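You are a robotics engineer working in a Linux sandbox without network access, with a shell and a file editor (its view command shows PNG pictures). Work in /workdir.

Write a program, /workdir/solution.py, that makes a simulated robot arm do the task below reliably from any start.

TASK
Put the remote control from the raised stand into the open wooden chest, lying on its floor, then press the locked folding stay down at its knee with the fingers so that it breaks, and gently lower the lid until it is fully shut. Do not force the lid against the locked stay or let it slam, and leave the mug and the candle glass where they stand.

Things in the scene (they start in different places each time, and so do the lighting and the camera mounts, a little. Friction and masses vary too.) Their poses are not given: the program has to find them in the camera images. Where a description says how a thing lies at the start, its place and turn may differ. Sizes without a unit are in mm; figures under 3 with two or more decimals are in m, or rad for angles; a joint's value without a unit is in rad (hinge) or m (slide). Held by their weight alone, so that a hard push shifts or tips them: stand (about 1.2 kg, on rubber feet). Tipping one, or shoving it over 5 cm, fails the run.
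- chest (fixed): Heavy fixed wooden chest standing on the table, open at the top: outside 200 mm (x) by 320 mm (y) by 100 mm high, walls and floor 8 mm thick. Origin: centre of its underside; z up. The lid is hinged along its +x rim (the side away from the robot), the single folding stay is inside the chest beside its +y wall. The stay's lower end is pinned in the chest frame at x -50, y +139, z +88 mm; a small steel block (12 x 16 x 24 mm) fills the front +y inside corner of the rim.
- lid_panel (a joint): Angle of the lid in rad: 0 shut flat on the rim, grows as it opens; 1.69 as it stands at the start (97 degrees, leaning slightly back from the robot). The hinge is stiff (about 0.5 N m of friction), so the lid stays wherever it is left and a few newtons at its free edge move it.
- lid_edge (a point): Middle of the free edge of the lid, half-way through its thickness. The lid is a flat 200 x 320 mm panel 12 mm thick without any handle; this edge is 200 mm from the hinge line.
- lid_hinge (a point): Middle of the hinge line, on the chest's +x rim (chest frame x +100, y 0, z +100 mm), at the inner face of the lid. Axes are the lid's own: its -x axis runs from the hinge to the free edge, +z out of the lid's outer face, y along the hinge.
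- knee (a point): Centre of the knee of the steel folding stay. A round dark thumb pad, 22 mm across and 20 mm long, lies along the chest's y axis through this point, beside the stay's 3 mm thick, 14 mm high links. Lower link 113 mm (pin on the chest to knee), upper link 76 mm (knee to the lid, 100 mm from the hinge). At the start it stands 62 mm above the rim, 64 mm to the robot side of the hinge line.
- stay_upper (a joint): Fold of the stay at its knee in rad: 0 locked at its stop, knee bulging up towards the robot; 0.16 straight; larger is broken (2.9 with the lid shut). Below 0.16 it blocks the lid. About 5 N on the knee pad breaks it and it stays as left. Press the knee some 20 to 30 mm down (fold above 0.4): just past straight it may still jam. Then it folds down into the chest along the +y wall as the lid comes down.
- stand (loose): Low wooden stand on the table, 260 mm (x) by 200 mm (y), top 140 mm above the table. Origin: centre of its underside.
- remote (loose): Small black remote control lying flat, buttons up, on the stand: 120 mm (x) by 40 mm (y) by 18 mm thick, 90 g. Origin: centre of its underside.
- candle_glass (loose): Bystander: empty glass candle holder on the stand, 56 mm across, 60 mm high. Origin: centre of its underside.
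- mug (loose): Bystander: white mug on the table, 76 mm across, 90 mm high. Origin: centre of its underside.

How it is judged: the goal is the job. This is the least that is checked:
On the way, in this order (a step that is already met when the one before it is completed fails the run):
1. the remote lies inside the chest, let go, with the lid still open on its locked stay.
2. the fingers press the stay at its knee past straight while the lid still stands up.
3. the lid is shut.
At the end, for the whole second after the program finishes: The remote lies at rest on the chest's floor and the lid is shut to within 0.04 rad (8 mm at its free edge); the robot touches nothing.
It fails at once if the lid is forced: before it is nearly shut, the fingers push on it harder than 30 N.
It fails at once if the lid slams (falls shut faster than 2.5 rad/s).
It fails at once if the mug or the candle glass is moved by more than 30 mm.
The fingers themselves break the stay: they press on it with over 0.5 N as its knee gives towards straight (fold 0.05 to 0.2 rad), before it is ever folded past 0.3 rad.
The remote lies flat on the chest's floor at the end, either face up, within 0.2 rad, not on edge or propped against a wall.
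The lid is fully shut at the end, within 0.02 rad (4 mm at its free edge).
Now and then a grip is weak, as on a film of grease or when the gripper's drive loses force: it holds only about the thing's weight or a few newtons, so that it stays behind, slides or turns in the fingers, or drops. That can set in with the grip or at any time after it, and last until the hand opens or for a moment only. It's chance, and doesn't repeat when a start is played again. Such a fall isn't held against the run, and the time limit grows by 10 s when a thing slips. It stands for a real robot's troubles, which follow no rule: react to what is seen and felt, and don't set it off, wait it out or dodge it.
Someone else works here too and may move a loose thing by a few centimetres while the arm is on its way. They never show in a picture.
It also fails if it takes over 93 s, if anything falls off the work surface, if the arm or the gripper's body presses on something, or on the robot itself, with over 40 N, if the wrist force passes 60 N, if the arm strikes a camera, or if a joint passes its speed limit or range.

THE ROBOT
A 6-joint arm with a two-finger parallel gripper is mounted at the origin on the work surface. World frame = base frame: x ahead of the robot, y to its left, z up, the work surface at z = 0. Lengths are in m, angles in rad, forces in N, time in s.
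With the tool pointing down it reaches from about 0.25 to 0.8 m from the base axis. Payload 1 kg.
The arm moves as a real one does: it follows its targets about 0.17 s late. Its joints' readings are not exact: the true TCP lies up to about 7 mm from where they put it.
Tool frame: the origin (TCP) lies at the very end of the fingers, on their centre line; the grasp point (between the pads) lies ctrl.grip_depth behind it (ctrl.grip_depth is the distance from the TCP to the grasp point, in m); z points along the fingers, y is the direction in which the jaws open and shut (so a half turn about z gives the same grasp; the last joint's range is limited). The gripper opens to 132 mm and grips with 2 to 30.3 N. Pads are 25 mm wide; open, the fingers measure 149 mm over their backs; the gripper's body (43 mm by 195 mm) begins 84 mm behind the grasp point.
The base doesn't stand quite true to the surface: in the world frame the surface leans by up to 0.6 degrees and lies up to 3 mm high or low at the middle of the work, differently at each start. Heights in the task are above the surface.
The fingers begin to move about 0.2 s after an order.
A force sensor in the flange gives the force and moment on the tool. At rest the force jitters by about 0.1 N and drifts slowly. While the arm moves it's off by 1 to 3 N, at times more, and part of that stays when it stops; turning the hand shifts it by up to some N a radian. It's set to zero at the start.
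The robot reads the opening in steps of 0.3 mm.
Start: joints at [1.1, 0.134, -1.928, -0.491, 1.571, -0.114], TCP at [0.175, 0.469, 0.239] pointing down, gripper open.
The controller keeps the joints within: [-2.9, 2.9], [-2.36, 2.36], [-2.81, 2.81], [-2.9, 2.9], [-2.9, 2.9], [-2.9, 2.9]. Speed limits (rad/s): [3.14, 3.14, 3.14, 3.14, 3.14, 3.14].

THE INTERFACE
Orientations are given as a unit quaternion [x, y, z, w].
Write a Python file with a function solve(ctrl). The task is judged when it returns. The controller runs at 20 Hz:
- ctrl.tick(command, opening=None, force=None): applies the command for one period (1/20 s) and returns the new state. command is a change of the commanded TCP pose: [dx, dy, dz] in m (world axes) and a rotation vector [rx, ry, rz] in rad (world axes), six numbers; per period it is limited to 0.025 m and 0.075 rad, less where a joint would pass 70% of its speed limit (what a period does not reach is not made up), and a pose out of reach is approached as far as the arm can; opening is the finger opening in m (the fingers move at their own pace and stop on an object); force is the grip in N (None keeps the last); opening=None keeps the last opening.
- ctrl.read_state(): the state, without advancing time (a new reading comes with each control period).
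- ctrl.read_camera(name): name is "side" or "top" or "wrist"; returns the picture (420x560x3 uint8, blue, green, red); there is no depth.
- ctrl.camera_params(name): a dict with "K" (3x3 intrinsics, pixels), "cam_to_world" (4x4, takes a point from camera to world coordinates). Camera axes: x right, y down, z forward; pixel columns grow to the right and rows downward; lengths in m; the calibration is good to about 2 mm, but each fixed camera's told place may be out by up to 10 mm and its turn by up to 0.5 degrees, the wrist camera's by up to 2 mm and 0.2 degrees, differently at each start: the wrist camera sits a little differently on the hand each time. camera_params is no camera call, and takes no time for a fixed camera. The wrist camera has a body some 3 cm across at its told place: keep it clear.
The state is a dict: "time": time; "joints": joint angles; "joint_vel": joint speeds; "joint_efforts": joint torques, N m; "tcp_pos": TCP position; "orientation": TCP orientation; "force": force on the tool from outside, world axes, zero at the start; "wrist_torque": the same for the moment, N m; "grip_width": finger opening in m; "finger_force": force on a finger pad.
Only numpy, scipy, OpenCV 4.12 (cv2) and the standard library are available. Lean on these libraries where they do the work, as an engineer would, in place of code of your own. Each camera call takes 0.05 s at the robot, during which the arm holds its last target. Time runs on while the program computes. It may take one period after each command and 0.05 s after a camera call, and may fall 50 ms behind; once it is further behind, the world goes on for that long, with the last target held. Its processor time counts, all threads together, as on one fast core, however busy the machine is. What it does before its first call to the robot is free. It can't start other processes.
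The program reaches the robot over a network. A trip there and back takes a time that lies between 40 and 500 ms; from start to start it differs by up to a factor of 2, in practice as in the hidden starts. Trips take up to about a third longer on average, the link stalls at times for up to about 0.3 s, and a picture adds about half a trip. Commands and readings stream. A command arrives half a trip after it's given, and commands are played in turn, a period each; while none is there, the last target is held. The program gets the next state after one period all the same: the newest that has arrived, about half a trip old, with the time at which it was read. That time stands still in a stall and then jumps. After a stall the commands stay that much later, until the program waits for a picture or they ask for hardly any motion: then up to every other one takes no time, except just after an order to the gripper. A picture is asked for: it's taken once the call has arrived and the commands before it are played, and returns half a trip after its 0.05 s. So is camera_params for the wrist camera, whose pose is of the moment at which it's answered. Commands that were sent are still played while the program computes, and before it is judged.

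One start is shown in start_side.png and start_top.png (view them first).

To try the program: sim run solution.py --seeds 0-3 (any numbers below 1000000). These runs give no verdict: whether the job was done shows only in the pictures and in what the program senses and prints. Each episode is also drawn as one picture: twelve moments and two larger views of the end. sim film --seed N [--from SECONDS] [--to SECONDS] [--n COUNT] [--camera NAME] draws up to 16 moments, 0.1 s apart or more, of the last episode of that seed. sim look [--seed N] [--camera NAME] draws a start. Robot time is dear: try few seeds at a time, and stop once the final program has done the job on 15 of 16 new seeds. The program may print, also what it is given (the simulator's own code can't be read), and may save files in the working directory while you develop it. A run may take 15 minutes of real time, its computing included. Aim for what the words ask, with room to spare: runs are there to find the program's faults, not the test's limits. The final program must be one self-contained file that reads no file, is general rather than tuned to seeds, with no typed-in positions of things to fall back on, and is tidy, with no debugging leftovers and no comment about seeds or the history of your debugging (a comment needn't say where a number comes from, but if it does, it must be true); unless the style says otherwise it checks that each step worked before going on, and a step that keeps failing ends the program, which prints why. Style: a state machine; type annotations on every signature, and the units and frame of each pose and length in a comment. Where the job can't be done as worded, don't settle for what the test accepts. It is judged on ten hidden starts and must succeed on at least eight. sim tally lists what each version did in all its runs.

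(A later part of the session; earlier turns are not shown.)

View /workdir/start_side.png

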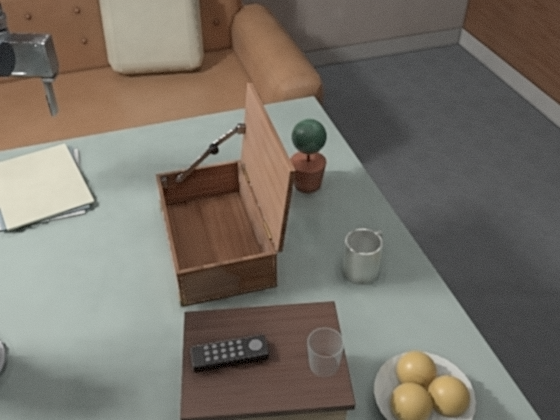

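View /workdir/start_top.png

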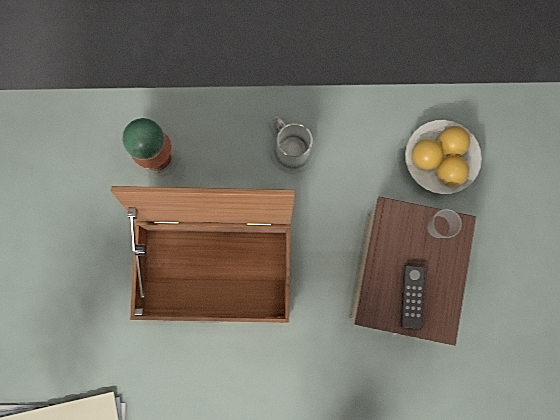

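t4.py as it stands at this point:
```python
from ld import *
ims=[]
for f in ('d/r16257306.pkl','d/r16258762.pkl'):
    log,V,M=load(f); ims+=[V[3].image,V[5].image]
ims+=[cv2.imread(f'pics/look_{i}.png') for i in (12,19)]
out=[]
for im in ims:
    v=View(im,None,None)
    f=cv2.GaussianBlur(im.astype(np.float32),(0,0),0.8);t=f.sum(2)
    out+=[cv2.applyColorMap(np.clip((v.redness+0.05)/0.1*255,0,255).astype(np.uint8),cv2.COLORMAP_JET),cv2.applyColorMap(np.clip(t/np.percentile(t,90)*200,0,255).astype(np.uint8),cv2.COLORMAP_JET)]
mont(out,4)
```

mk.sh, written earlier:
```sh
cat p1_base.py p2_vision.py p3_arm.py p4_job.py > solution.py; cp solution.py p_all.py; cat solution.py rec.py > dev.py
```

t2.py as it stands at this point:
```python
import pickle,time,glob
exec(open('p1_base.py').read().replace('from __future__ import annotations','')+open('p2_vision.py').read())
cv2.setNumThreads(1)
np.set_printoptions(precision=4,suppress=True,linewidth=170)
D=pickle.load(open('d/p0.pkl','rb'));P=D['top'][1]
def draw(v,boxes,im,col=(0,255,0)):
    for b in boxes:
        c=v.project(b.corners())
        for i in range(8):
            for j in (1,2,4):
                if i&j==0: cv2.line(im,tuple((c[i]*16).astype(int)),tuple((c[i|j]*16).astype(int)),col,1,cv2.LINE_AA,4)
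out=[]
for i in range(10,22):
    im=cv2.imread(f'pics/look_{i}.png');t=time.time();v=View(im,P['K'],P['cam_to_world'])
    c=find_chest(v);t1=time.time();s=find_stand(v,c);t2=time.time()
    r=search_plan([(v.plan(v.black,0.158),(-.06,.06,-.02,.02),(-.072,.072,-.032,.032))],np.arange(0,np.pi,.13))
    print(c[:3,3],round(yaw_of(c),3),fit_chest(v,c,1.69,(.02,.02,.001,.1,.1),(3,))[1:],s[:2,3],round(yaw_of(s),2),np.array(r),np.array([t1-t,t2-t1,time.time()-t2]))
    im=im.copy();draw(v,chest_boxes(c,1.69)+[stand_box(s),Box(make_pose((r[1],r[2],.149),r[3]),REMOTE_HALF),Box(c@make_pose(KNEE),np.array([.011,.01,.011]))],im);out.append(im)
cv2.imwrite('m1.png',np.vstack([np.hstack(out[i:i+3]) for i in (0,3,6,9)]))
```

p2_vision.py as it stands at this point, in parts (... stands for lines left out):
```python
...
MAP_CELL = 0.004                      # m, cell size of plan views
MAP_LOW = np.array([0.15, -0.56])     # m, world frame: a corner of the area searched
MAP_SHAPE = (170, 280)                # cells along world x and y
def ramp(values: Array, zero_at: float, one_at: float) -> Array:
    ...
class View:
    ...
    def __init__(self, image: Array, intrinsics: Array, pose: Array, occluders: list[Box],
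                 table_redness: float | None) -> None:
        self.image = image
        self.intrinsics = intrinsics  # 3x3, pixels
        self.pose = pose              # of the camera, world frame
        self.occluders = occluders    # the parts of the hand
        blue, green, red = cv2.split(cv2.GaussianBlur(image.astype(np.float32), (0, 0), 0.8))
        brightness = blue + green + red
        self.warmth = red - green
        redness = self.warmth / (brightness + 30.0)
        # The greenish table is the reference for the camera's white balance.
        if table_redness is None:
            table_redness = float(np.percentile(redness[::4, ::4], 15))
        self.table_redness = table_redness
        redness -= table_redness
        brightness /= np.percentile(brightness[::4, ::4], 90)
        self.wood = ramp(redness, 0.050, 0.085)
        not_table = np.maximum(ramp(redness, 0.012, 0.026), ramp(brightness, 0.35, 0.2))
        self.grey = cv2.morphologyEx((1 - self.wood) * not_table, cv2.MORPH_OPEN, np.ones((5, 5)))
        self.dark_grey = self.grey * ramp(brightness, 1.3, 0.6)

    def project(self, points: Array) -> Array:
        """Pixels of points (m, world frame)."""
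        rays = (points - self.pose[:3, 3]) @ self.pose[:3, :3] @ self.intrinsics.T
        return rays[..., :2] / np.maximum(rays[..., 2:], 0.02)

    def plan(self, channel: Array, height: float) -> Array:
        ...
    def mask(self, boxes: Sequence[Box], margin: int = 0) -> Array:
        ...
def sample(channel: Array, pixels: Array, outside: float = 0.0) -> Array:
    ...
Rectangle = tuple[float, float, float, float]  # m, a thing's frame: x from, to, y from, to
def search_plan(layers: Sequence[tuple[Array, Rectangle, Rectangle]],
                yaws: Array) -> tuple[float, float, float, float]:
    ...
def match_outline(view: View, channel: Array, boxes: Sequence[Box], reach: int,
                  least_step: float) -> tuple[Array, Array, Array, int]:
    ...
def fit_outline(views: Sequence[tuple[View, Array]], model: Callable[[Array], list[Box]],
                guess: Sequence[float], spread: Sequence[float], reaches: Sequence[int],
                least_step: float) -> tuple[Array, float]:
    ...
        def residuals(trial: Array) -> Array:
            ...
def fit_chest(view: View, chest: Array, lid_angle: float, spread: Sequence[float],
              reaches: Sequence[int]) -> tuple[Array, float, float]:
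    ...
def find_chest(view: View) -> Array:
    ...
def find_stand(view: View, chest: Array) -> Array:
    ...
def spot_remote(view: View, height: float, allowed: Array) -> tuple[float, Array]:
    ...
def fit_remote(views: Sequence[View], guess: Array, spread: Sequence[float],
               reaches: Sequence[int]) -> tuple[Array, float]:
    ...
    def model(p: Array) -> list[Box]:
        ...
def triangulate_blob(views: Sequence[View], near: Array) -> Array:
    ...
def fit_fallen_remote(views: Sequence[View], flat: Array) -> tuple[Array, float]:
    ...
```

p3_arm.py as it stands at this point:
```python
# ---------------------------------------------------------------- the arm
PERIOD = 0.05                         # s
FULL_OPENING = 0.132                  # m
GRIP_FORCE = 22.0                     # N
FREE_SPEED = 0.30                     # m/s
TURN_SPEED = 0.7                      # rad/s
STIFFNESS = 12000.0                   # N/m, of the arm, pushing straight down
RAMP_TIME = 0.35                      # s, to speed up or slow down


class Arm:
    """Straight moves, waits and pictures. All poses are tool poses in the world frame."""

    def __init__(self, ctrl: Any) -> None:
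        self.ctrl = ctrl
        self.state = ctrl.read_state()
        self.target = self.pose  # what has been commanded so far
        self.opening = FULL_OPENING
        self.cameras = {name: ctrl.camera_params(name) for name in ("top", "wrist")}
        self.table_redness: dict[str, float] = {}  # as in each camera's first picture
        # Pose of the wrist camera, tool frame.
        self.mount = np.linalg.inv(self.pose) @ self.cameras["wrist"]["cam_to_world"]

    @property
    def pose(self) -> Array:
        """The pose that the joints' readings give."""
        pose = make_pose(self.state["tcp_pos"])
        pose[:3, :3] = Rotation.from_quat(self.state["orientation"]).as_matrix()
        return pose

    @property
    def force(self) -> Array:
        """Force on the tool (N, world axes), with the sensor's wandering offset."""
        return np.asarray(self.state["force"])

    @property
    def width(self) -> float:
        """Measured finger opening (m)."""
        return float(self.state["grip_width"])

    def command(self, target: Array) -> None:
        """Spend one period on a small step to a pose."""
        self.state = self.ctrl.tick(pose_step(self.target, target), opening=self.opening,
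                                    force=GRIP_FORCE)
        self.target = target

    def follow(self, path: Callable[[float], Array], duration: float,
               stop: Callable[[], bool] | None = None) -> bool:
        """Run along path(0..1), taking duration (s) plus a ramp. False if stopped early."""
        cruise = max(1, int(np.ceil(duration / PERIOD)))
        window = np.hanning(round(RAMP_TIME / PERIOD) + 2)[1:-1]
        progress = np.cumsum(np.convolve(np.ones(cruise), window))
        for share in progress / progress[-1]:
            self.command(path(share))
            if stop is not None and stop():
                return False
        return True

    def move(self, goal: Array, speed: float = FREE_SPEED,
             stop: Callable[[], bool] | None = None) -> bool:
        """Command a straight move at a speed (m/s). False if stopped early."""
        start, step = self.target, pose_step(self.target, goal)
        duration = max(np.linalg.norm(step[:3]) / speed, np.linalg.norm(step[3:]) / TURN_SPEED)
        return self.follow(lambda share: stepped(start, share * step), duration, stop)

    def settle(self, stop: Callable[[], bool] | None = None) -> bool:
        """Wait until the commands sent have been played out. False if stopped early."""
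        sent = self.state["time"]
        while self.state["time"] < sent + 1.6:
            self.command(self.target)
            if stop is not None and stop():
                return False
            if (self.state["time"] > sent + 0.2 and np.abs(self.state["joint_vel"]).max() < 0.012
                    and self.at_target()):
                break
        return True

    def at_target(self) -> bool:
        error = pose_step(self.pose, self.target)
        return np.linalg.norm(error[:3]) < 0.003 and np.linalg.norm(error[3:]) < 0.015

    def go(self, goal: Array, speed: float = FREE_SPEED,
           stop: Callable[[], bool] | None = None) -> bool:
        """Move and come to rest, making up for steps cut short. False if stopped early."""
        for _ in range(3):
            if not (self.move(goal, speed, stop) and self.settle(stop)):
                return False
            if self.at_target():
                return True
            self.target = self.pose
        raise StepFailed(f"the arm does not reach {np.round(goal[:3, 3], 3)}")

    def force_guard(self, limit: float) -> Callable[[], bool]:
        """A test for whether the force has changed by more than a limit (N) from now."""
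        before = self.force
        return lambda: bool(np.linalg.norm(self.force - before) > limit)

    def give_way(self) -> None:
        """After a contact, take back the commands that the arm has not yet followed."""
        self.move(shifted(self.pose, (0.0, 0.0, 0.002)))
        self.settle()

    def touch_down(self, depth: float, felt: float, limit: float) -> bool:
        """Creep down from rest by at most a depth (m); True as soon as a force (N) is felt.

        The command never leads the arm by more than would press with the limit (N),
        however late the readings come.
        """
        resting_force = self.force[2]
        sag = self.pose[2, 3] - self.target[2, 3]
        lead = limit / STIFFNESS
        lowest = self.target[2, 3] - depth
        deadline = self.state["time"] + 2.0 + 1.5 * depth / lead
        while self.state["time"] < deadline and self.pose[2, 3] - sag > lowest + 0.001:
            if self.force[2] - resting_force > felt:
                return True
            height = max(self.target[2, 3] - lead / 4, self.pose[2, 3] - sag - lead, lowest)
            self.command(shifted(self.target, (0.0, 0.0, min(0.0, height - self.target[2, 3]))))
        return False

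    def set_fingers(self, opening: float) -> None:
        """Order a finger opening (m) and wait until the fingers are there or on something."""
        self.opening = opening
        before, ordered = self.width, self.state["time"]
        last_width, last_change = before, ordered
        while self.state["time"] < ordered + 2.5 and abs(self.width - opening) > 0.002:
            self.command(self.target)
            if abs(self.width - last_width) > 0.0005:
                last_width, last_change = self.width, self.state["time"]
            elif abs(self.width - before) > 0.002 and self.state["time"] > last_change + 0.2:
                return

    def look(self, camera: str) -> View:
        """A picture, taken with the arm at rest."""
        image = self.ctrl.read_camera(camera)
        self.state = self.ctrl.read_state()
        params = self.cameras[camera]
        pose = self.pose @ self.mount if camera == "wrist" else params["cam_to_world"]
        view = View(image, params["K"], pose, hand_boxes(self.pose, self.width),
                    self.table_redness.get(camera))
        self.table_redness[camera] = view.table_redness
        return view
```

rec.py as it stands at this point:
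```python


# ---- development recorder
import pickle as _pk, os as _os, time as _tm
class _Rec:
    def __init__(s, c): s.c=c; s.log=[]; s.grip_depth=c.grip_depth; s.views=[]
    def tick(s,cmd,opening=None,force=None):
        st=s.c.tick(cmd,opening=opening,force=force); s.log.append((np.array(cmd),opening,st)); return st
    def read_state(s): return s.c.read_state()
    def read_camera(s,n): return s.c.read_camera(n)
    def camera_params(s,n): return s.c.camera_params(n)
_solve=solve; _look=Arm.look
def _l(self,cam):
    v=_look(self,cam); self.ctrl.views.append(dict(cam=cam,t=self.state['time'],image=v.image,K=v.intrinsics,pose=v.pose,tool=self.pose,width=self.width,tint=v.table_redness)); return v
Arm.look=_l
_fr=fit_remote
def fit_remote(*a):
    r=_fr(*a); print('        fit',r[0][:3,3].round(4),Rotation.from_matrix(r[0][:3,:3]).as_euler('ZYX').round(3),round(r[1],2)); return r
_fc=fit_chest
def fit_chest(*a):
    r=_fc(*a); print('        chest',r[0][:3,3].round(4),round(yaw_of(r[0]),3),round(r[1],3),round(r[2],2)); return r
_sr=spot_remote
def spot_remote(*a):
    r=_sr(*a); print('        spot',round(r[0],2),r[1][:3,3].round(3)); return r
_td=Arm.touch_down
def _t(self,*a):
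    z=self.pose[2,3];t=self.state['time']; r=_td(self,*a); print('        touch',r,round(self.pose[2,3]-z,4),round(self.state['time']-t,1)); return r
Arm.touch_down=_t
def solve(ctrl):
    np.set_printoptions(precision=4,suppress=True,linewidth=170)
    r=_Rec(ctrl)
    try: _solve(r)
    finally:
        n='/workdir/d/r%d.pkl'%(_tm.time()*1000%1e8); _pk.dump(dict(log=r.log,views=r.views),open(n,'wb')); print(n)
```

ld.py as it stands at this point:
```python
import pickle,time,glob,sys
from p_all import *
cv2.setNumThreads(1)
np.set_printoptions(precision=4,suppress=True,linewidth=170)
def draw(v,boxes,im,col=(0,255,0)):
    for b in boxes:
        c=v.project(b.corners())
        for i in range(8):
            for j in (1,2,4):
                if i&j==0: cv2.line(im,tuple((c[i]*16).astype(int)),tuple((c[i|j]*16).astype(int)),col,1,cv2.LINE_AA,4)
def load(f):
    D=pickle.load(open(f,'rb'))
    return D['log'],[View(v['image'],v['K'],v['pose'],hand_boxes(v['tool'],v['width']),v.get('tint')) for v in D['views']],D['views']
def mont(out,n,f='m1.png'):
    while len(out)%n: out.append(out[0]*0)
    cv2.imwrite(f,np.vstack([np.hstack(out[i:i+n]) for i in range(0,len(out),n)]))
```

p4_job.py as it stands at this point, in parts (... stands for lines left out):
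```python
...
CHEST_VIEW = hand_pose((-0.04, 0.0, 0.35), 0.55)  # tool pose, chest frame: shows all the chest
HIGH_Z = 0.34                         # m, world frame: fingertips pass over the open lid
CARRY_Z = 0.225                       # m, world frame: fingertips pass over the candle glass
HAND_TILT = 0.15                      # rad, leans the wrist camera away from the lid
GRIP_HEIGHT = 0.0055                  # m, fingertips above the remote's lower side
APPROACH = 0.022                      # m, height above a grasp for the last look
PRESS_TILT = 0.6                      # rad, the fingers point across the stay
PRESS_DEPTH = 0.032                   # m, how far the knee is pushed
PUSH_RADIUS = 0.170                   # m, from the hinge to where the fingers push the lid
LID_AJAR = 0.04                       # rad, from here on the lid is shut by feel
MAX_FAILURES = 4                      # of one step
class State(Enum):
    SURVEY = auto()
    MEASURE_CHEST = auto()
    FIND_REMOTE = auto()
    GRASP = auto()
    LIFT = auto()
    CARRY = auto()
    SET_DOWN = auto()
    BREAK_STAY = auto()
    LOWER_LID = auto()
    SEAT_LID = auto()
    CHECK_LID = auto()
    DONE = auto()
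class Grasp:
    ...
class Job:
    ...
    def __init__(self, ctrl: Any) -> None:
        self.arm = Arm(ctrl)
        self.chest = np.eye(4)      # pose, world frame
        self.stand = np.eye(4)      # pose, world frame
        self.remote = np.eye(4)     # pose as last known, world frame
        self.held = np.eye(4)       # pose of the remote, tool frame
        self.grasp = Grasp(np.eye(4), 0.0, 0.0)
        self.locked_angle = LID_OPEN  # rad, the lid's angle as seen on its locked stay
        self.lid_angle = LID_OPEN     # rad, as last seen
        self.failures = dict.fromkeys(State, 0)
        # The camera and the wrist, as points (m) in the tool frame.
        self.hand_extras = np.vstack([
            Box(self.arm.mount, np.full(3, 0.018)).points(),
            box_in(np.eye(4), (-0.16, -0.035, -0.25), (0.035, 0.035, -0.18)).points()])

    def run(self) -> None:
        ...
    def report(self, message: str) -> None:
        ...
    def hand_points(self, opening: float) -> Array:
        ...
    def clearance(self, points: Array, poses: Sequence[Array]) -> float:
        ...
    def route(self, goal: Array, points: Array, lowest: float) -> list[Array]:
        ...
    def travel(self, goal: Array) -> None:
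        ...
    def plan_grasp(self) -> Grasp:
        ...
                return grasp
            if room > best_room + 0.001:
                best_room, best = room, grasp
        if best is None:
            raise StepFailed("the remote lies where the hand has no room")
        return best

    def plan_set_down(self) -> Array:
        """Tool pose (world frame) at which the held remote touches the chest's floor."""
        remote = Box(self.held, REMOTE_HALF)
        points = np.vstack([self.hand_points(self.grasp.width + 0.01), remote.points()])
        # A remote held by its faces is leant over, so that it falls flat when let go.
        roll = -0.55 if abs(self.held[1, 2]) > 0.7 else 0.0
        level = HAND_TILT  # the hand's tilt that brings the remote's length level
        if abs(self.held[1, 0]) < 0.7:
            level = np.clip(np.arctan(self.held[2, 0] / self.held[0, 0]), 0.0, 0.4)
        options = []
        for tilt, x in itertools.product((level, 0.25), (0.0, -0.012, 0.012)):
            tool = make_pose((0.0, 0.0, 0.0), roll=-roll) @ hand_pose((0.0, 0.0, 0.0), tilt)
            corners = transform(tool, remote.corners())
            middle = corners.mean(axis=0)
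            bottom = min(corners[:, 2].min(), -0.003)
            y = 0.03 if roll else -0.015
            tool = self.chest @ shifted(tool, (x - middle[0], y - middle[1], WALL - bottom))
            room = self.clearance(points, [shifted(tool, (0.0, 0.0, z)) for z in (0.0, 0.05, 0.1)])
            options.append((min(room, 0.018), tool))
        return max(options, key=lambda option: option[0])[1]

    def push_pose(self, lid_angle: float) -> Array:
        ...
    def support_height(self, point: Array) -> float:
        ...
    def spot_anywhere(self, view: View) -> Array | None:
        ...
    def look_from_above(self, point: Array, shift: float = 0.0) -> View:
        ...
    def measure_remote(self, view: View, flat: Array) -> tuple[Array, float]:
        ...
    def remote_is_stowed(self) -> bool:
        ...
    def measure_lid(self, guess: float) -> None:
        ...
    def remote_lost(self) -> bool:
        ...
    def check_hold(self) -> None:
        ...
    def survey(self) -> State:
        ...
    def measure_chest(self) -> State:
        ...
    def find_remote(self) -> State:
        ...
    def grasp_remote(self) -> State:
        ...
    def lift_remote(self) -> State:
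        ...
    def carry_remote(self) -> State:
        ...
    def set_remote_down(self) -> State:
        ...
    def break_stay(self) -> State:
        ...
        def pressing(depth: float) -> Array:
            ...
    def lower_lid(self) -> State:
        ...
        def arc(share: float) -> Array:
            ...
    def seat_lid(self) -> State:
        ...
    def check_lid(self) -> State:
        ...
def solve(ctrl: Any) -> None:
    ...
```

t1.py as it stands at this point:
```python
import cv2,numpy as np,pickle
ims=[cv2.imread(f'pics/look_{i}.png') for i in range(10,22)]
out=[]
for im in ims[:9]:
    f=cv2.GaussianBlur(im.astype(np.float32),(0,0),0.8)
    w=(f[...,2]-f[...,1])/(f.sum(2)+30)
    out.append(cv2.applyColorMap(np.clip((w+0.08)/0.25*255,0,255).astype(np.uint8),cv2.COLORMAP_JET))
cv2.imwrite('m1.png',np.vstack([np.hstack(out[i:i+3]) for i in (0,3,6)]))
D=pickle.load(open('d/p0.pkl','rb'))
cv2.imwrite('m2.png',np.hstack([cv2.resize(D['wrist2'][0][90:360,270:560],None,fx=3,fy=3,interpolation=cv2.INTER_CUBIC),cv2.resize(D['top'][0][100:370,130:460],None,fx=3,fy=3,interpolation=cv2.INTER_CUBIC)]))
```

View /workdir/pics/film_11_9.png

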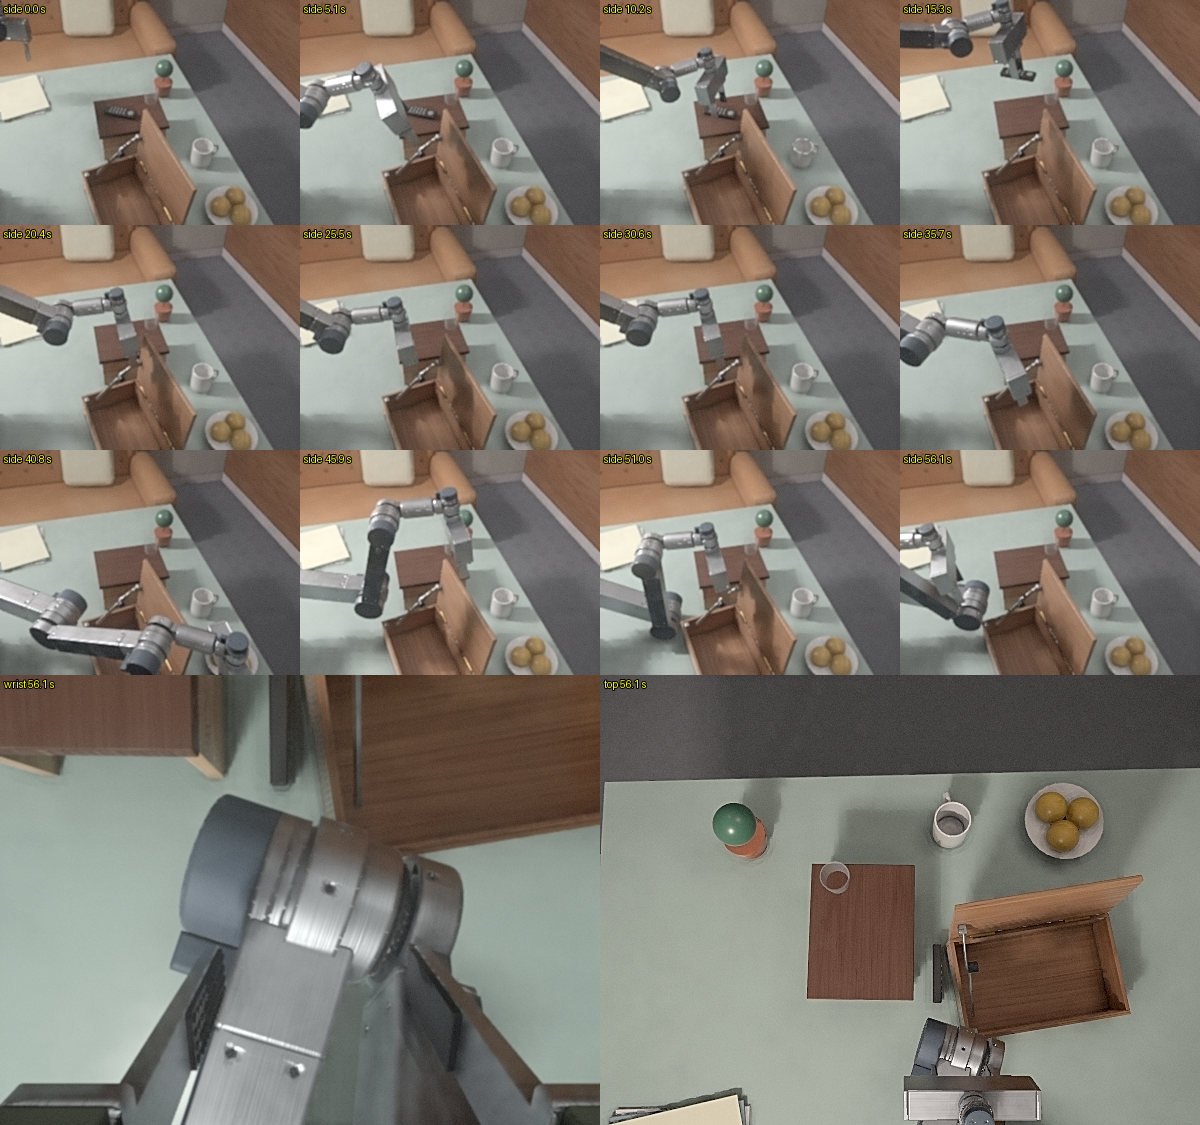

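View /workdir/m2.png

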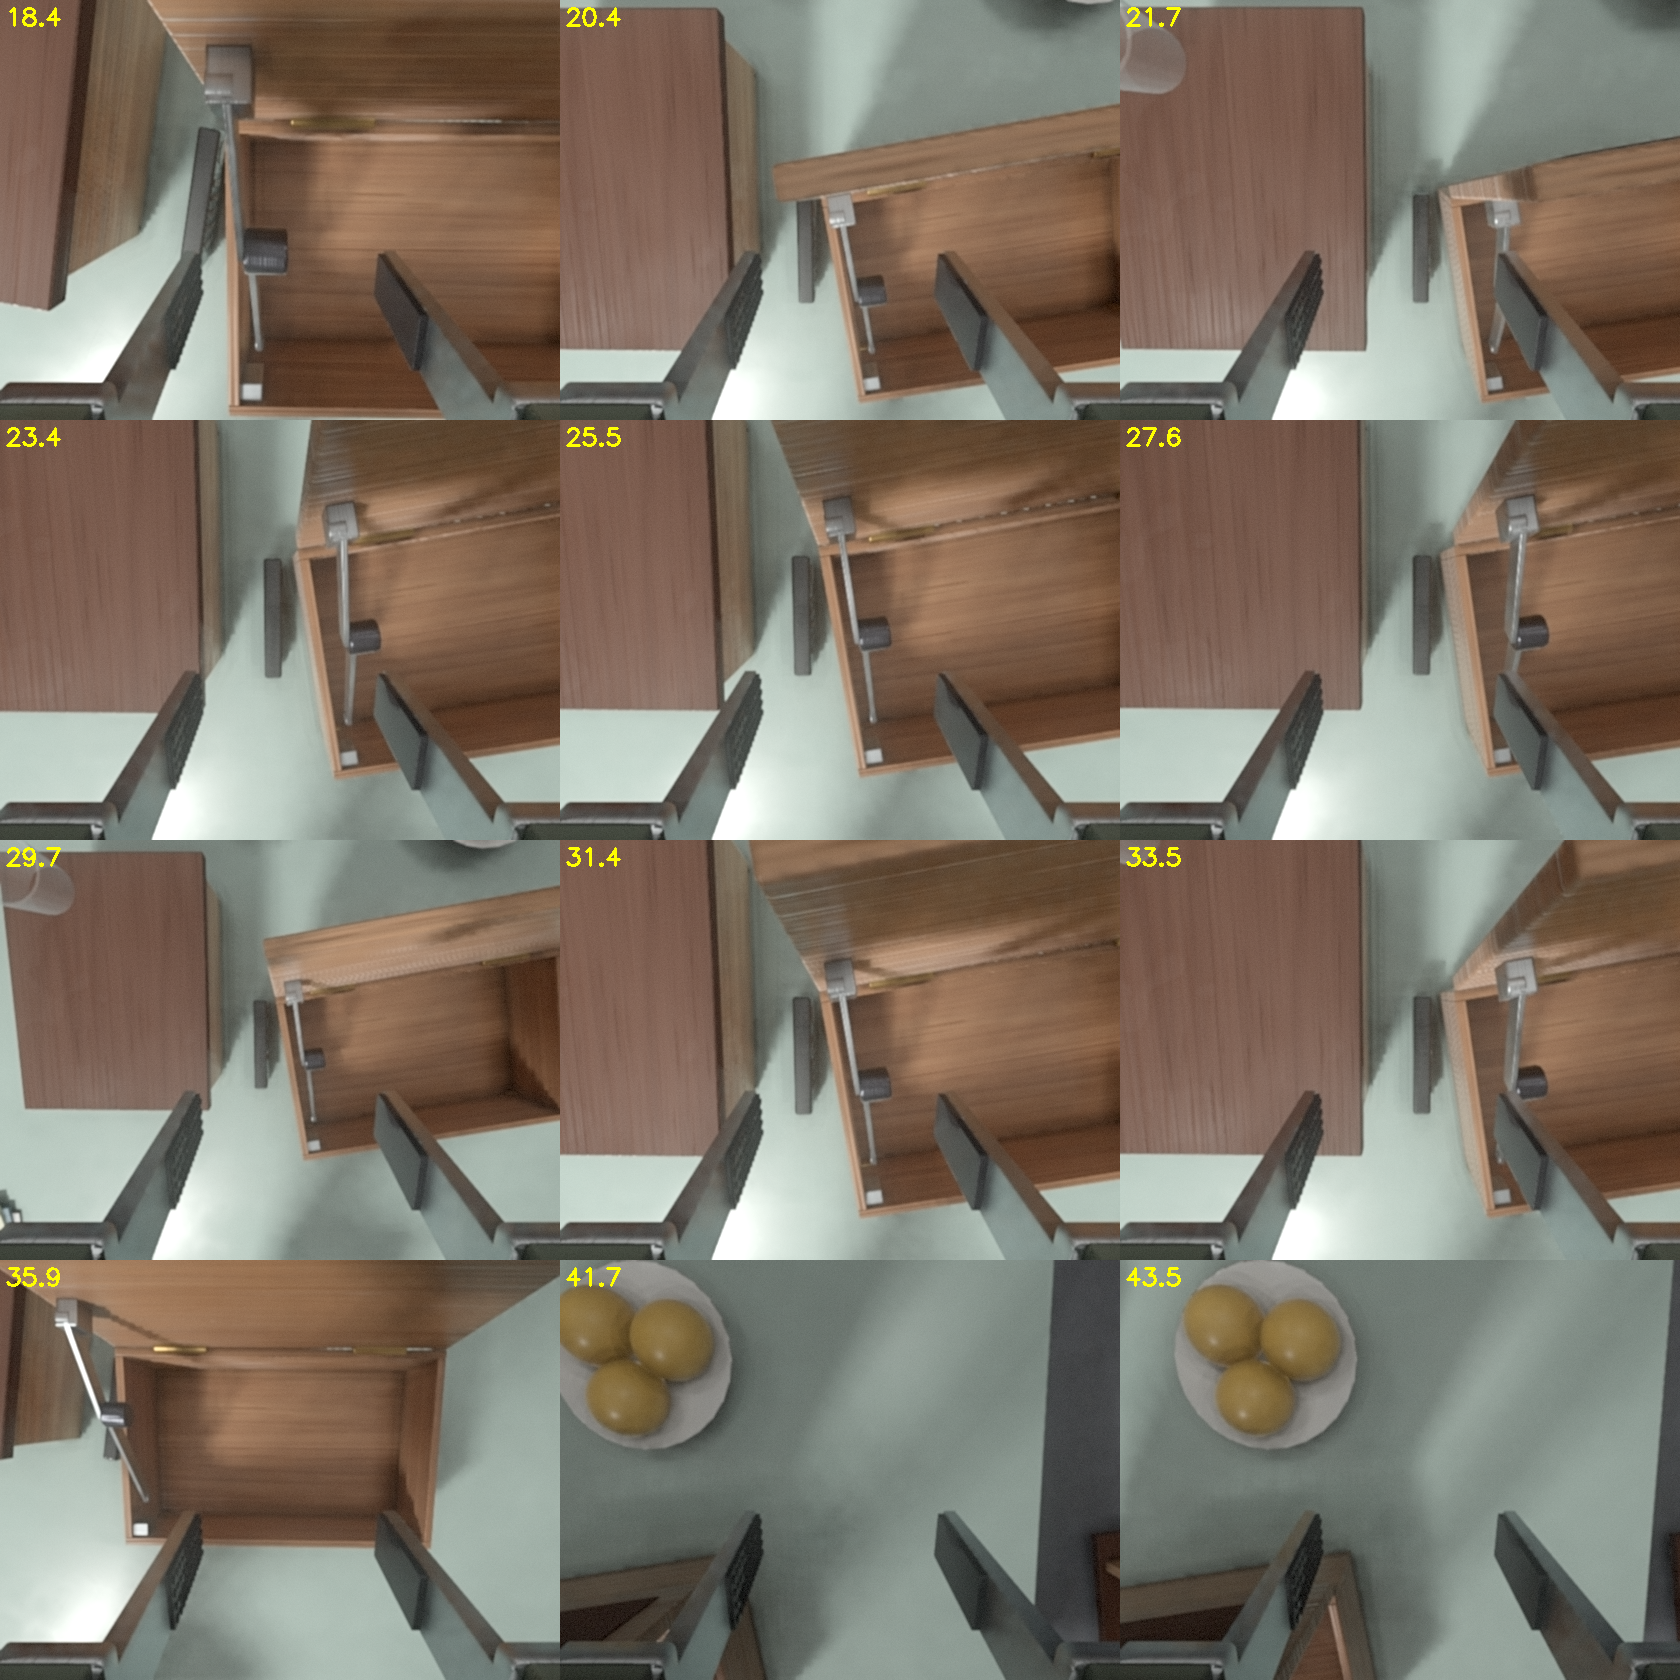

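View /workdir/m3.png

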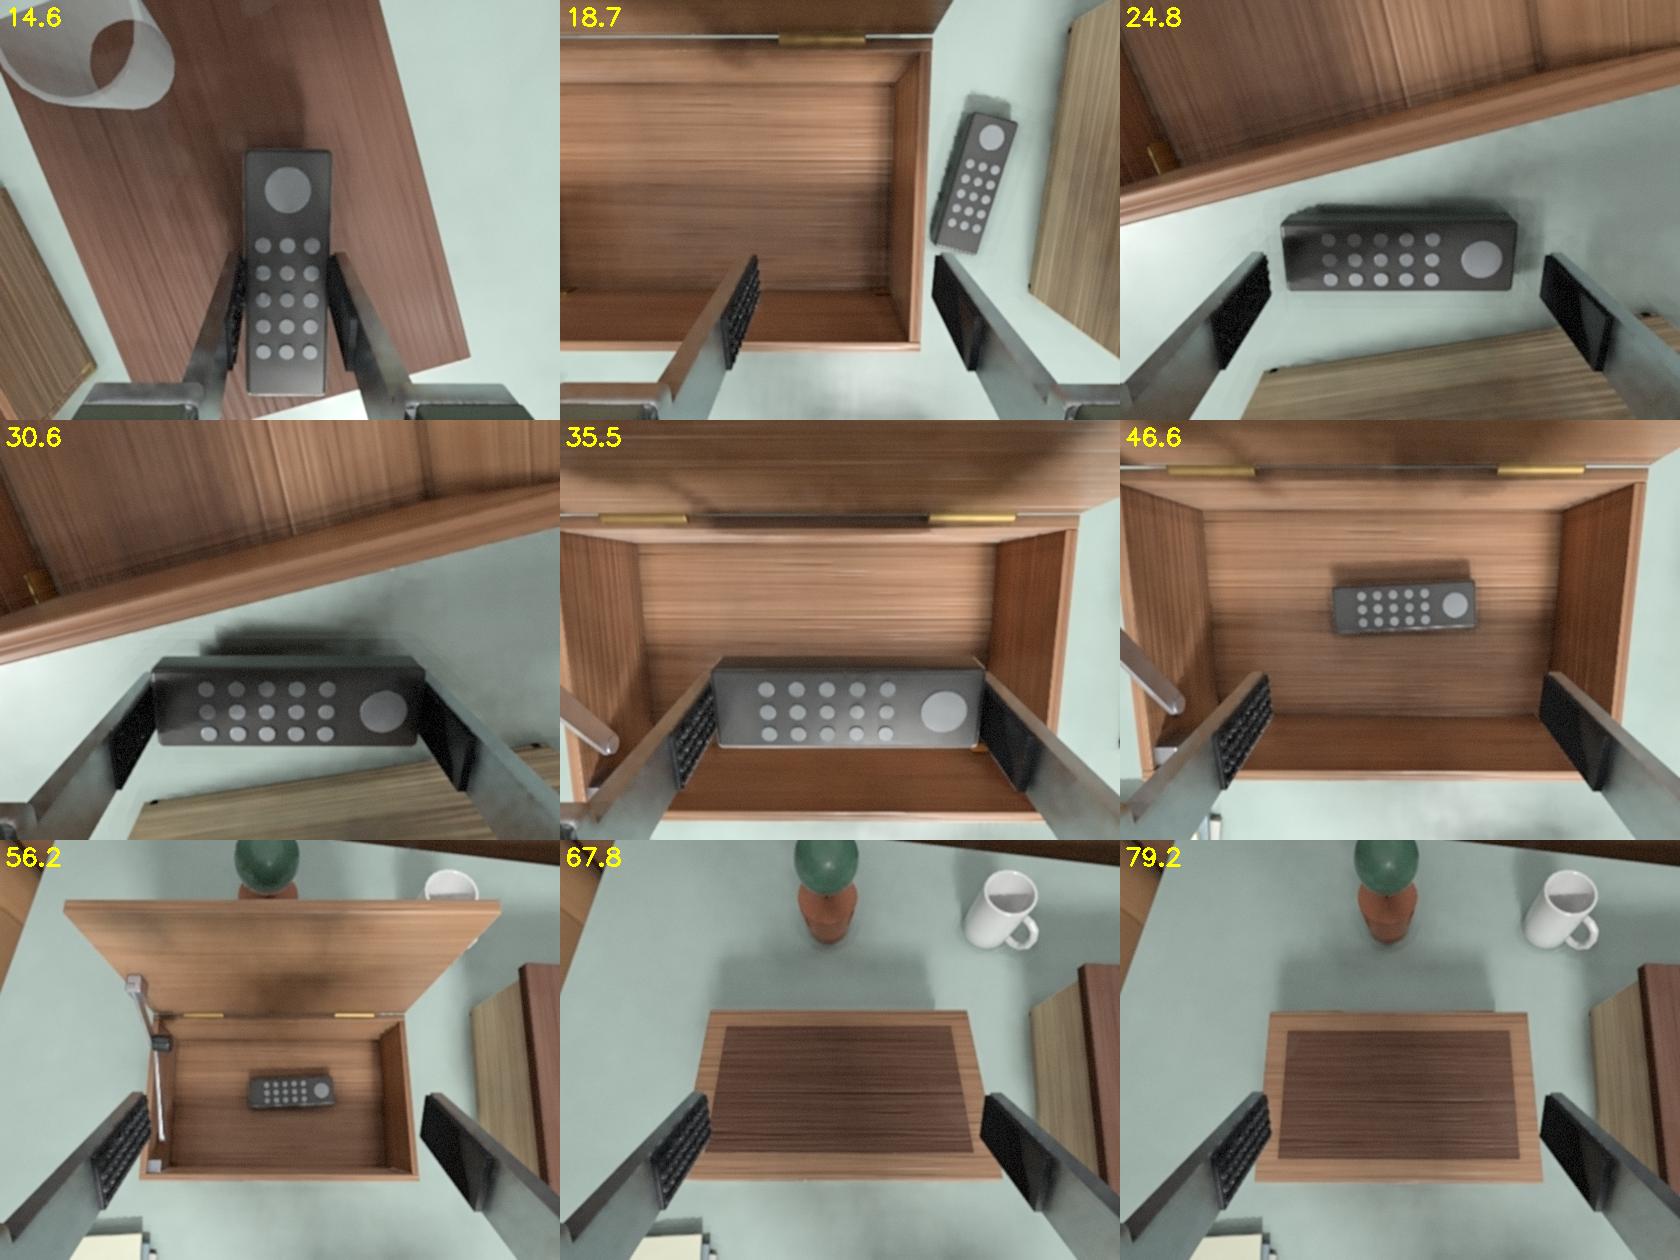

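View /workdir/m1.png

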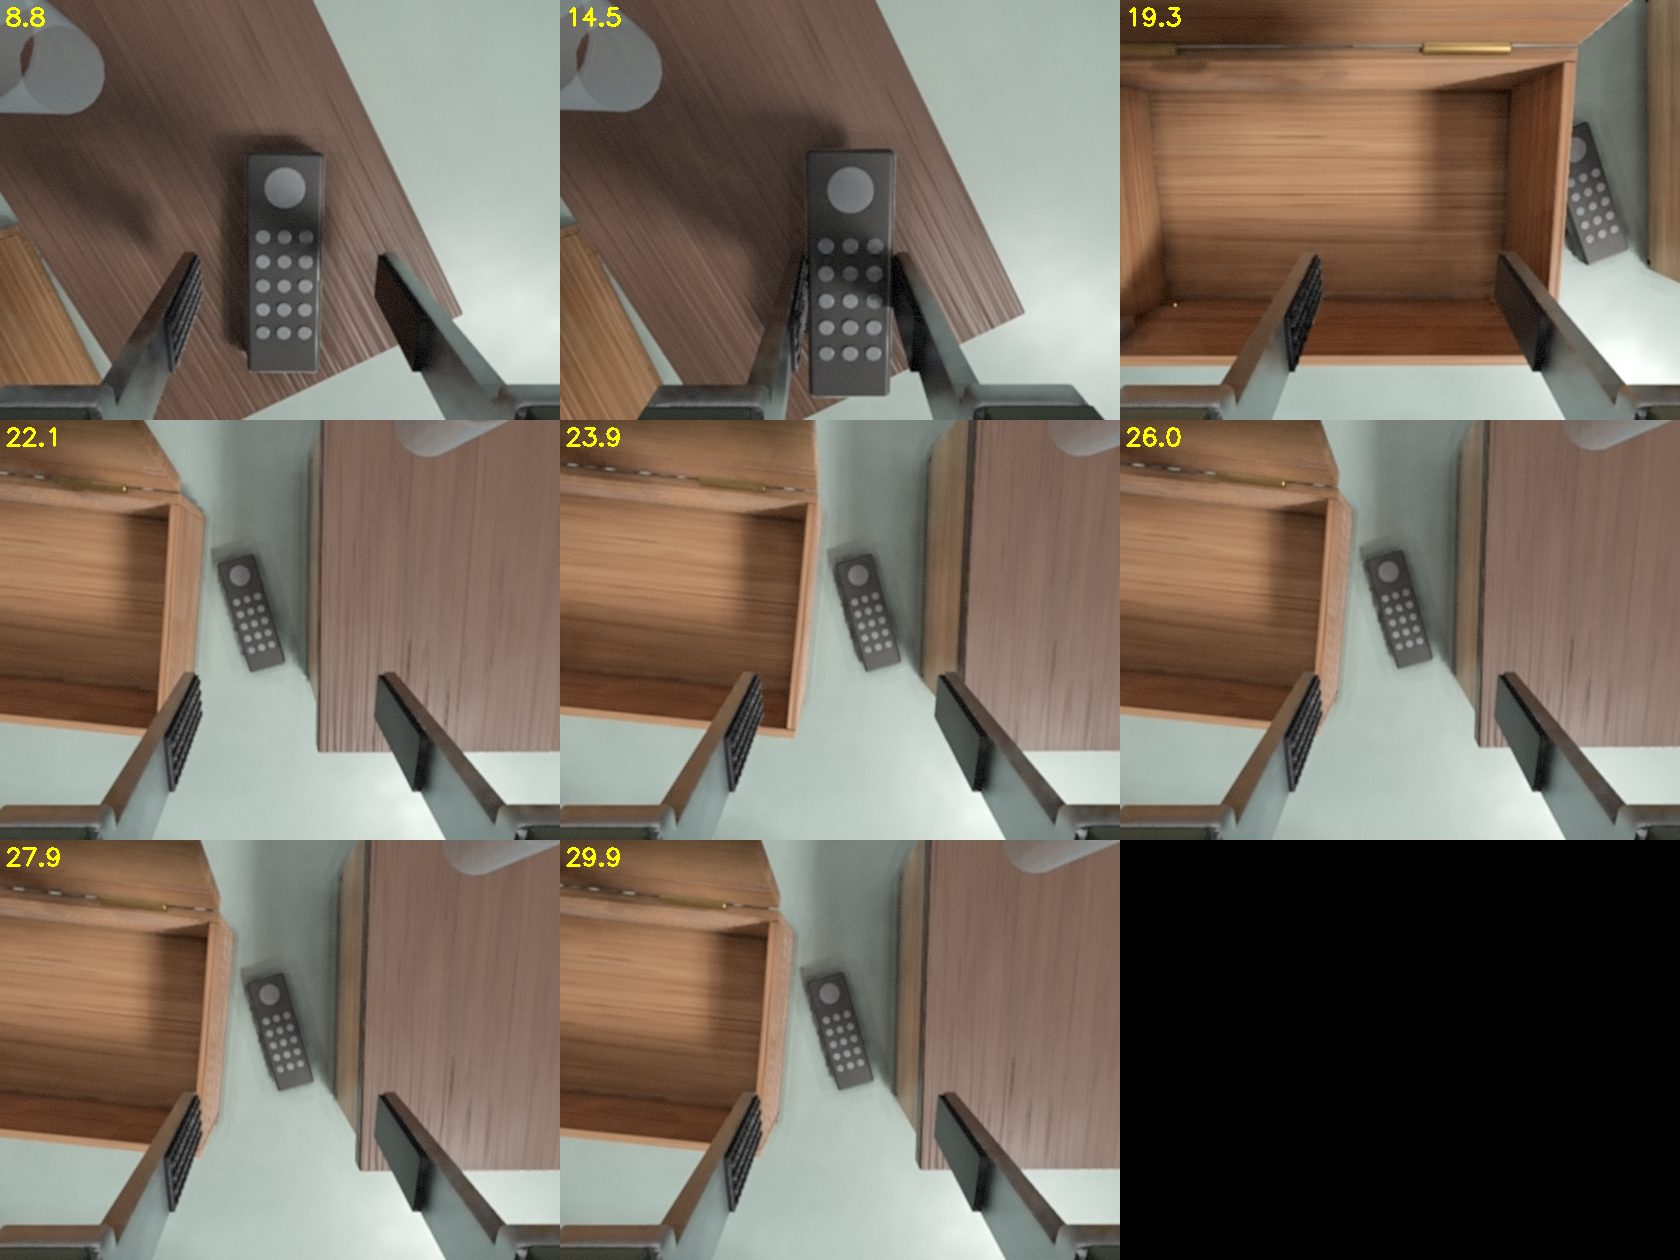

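```bash
cd /workdir; cat > t4.py <<'E'
from ld import *
out=[]
for f,I in (('d/r17096279.pkl',(8,10)),('d/r17133490.pkl',(6,8)),('d/r17042981.pkl',(3,6))):
  log,V,M=load(f)
  f0=cv2.GaussianBlur(V[1].image.astype(np.float32),(0,0),0.8);g0=(f0[...,1]-(f0[...,0]+f0[...,2])/2)/(f0.sum(2)+30)
  ref=np.percentile(g0,85);print(ref)
  for i in I:
    v=V[i];im=v.image
    f=cv2.GaussianBlur(im.astype(np.float32),(0,0),0.8);t=f.sum(2);g=(f[...,1]-(f[...,0]+f[...,2])/2)/(t+30)-ref
    J=lambda x:cv2.applyColorMap(np.clip(x*255,0,255).astype(np.uint8),cv2.COLORMAP_JET)
    out+=[x[60:340,120:440] for x in (im,J(v.grey),J((g+.05)/.06),J(t/np.percentile(t,90)))]
mont(out,4)
E
python3 t4.py
```

View /workdir/m1.png

```text
0.021291979
0.021904467
0.020698553
```

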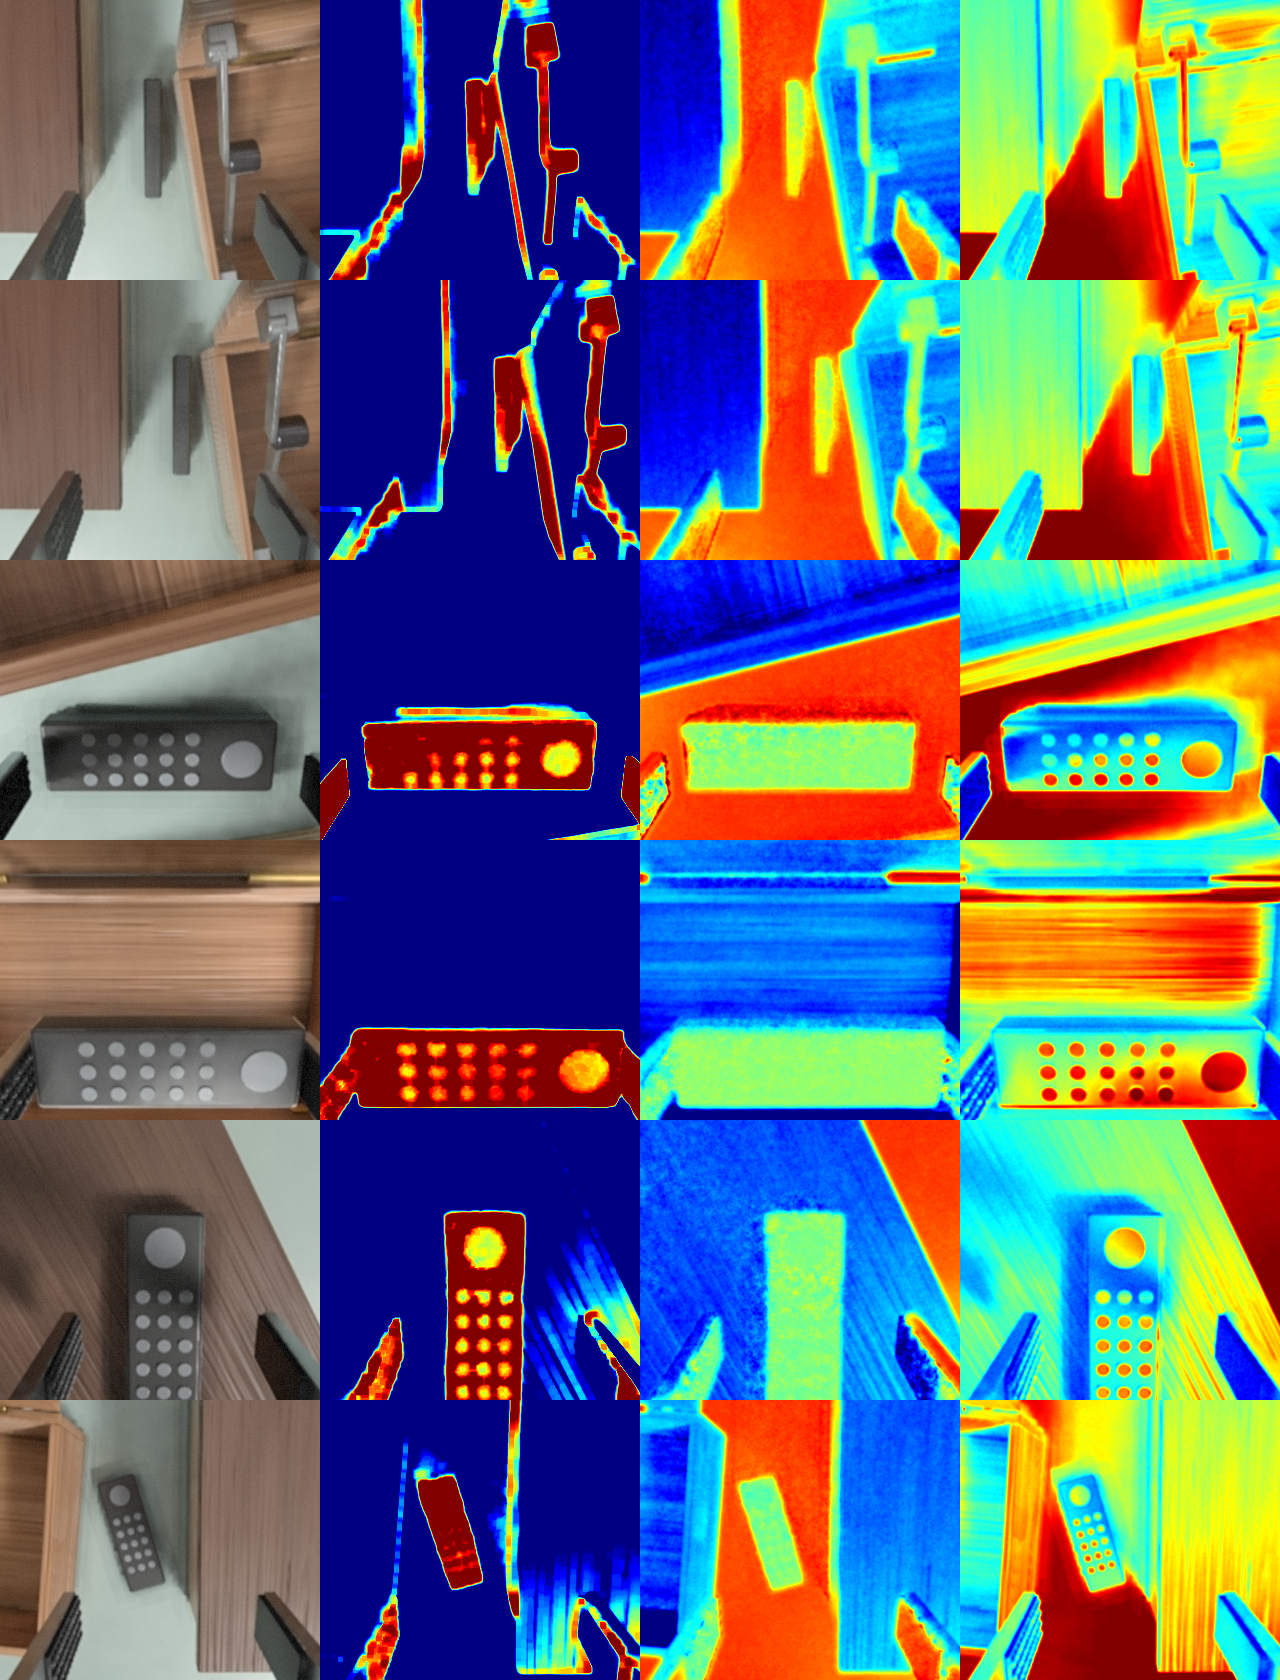

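```bash
cd /workdir; python3 - <<'E'
def rep(s,a,b):
    assert s.count(a)==1,(s.count(a),a); return s.replace(a,b)
def between(s,a,b,new):
    i=s.index(a); j=s.index(b,i) if b else len(s); return s[:i]+new+s[j:]
s=open('p2_vision.py').read()
s=between(s,"                 table_redness: float","    def project",'''                 table_tint: Array | None) -> None:
        self.image = image
        self.intrinsics = intrinsics  # 3x3, pixels
        self.pose = pose              # of the camera, world frame
        self.occluders = occluders    # the parts of the hand
        blue, green, red = cv2.split(cv2.GaussianBlur(image.astype(np.float32), (0, 0), 0.8))
        brightness = blue + green + red
        self.warmth = red - green
        redness = self.warmth / (brightness + 30.0)
        greenness = (green - (red + blue) / 2) / (brightness + 30.0)
        # The greenish table is the reference for the camera's white balance.
        if table_tint is None:
            table_tint = np.array([np.percentile(redness[::4, ::4], 15),
                                   np.percentile(greenness[::4, ::4], 85)])
        self.table_tint = table_tint
        self.wood = ramp(redness - table_tint[0], 0.044, 0.076)
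        grey = (1 - self.wood) * ramp(greenness - table_tint[1], -0.005, -0.016)
        self.grey = cv2.morphologyEx(grey, cv2.MORPH_OPEN, np.ones((5, 5)))
        bright = np.percentile(brightness[::4, ::4], 90)
        self.dark_grey = self.grey * ramp(brightness, 1.3 * bright, 0.6 * bright)

''')
open('p2_vision.py','w').write(s)
s=open('p3_arm.py').read()
s=s.replace("self.table_redness: dict[str, float]","self.table_tints: dict[str, Array]").replace("self.table_redness","self.table_tints").replace("view.table_redness","view.table_tint")
open('p3_arm.py','w').write(s)
s=open('rec.py').read().replace("v.table_redness","v.table_tint");open('rec.py','w').write(s)
s=open('ld.py').read()
s=between(s,"def load","def mont",'''def load(f):
    D=pickle.load(open(f,'rb'));T={};V=[]
    for v in D['views']:
        V.append(View(v['image'],v['K'],v['pose'],hand_boxes(v['tool'],v['width']),T.get(v['cam'])));T[v['cam']]=V[-1].table_tint
    return D['log'],V,D['views']
''');open('ld.py','w').write(s)
s=open('p4_job.py').read()
s=rep(s,"(-0.16, -0.035, -0.25), (0.035, 0.035, -0.18)","(-0.032, -0.032, -0.26), (0.032, 0.032, -0.165)")
s=rep(s,'''    def plan_set_down''','''    def plan_drag(self) -> tuple[Array, Array]:
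        """Tool poses (world frame) between which shut fingers rake the remote out of the gap.

        The hand is turned to put its narrow side between the chest and the stand.
        """
        heading = (yaw_of(self.chest) + yaw_of(self.stand)) / 2
        gap = make_pose((*self.remote[:2, 3], self.chest[2, 3]), heading)
        corners = transform(np.linalg.inv(gap), Box(self.remote, REMOTE_HALF).corners())
        far_end = corners[np.argsort(corners[:, 0])[4:]]
        behind = far_end[:, 0].max() + 0.016
        height = far_end[:, 2].max() - 0.009
        mouth = min(transform(np.linalg.inv(gap), box.corners())[:, 0].min()
                    for box in obstacles(self.chest, self.stand)) - 0.01
        points = self.hand_points(0.0)
        best_room, best = 0.003, None
        for aside, tilt, turn in itertools.product((0.0, -0.012, 0.012), (0.0, -0.15, 0.15),
                                                   (np.pi / 2, -np.pi / 2)):
            start, end = (gap @ hand_pose((x, y + aside, height), tilt, turn)
                          for x, y in ((behind, far_end[:, 1].mean()), (mouth, 0.0)))
            way = [shifted(start, (0.0, 0.0, z)) for z in (0.05, 0.1, 0.15)]
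            way += [stepped(start, share * pose_step(start, end)) for share in np.linspace(0, 1, 6)]
            room = min(self.clearance(points, way), 0.012)
            if room > best_room + 0.001:
                best_room, best = room, (start, end)
        if best is None or self.support_height(self.remote[:3, 3]) > self.chest[2, 3]:
            raise StepFailed("the remote lies where the hand has no room")
        return best

    def plan_set_down''')
open('p4_job.py','w').write(s)
E
sh mk.sh; cat > t7.py <<'E'
from ld import *
P=pickle.load(open('d/p0.pkl','rb'))['top'][1]
j=Job.__new__(Job);m=np.array([[0,-.9553,-.2957,.082],[1,0,0,-.0058],[0,-.2957,.9553,-.1572],[0,0,0,1]])
j.hand_extras=np.vstack([Box(m,np.full(3,.018)).points(),box_in(np.eye(4),(-0.032, -0.032, -0.26), (0.032, 0.032, -0.165)).points()])
rng=np.random.default_rng(0)
for i in range(10,22):
    v=View(cv2.imread(f'pics/look_{i}.png'),P['K'],P['cam_to_world'],[],None);j.chest=c=find_chest(v);j.stand=s=find_stand(v,c);sc,p=spot_remote(v,.14,v.mask([stand_box(s)]))
    g=d=e=n=0;t=time.time()
    for k in range(3000):
        u=rng.uniform();xy=p[:2,3]*u+c[:2,3]*(1-u)+[rng.normal()*.015,0];edge=rng.uniform()<.3
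        j.remote=make_pose((*xy,.02 if edge else .009),yaw_of(c)+rng.normal()*.25,0,np.pi/2*edge)
        if is_over(c,CHEST_HALF,j.remote[:3,3]) or j.clearance(Box(j.remote,REMOTE_HALF).points(),[np.eye(4)])<0: continue
        a=b=1;n+=1
        try:j.plan_grasp()
        except StepFailed:a=0
        try:j.plan_drag()
        except StepFailed:b=0
        g+=a;d+=b;e+=a|b
        if n==10:break
    print(i,round(sc,2),'side',np.sign(s[1,3]),'n',n,'of',k,'grasp',g,'drag',d,'either',e,round((time.time()-t)/max(n,1),2))
E
python3 t7.py
```

```text
10 0.81 side -1.0 n 10 of 568 grasp 0 drag 0 either 0 0.3
11 0.83 side 1.0 n 10 of 152 grasp 0 drag 0 either 0 0.29
12 0.77 side -1.0 n 10 of 1612 grasp 0 drag 0 either 0 0.33
13 0.79 side 1.0 n 10 of 184 grasp 2 drag 0 either 2 0.25
14 0.77 side -1.0 n 10 of 90 grasp 10 drag 8 either 10 0.23
15 0.82 side 1.0 n 10 of 67 grasp 4 drag 8 either 8 0.24
16 0.85 side -1.0 n 10 of 57 grasp 10 drag 10 either 10 0.22
17 0.84 side 1.0 n 10 of 1491 grasp 0 drag 0 either 0 0.33
18 0.78 side -1.0 n 10 of 71 grasp 10 drag 10 either 10 0.23
19 0.74 side 1.0 n 10 of 163 grasp 0 drag 0 either 0 0.26
20 0.7 side -1.0 n 10 of 73 grasp 9 drag 6 either 9 0.28
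21 0.74 side -1.0 n 10 of 861 grasp 1 drag 0 either 1 0.36
```

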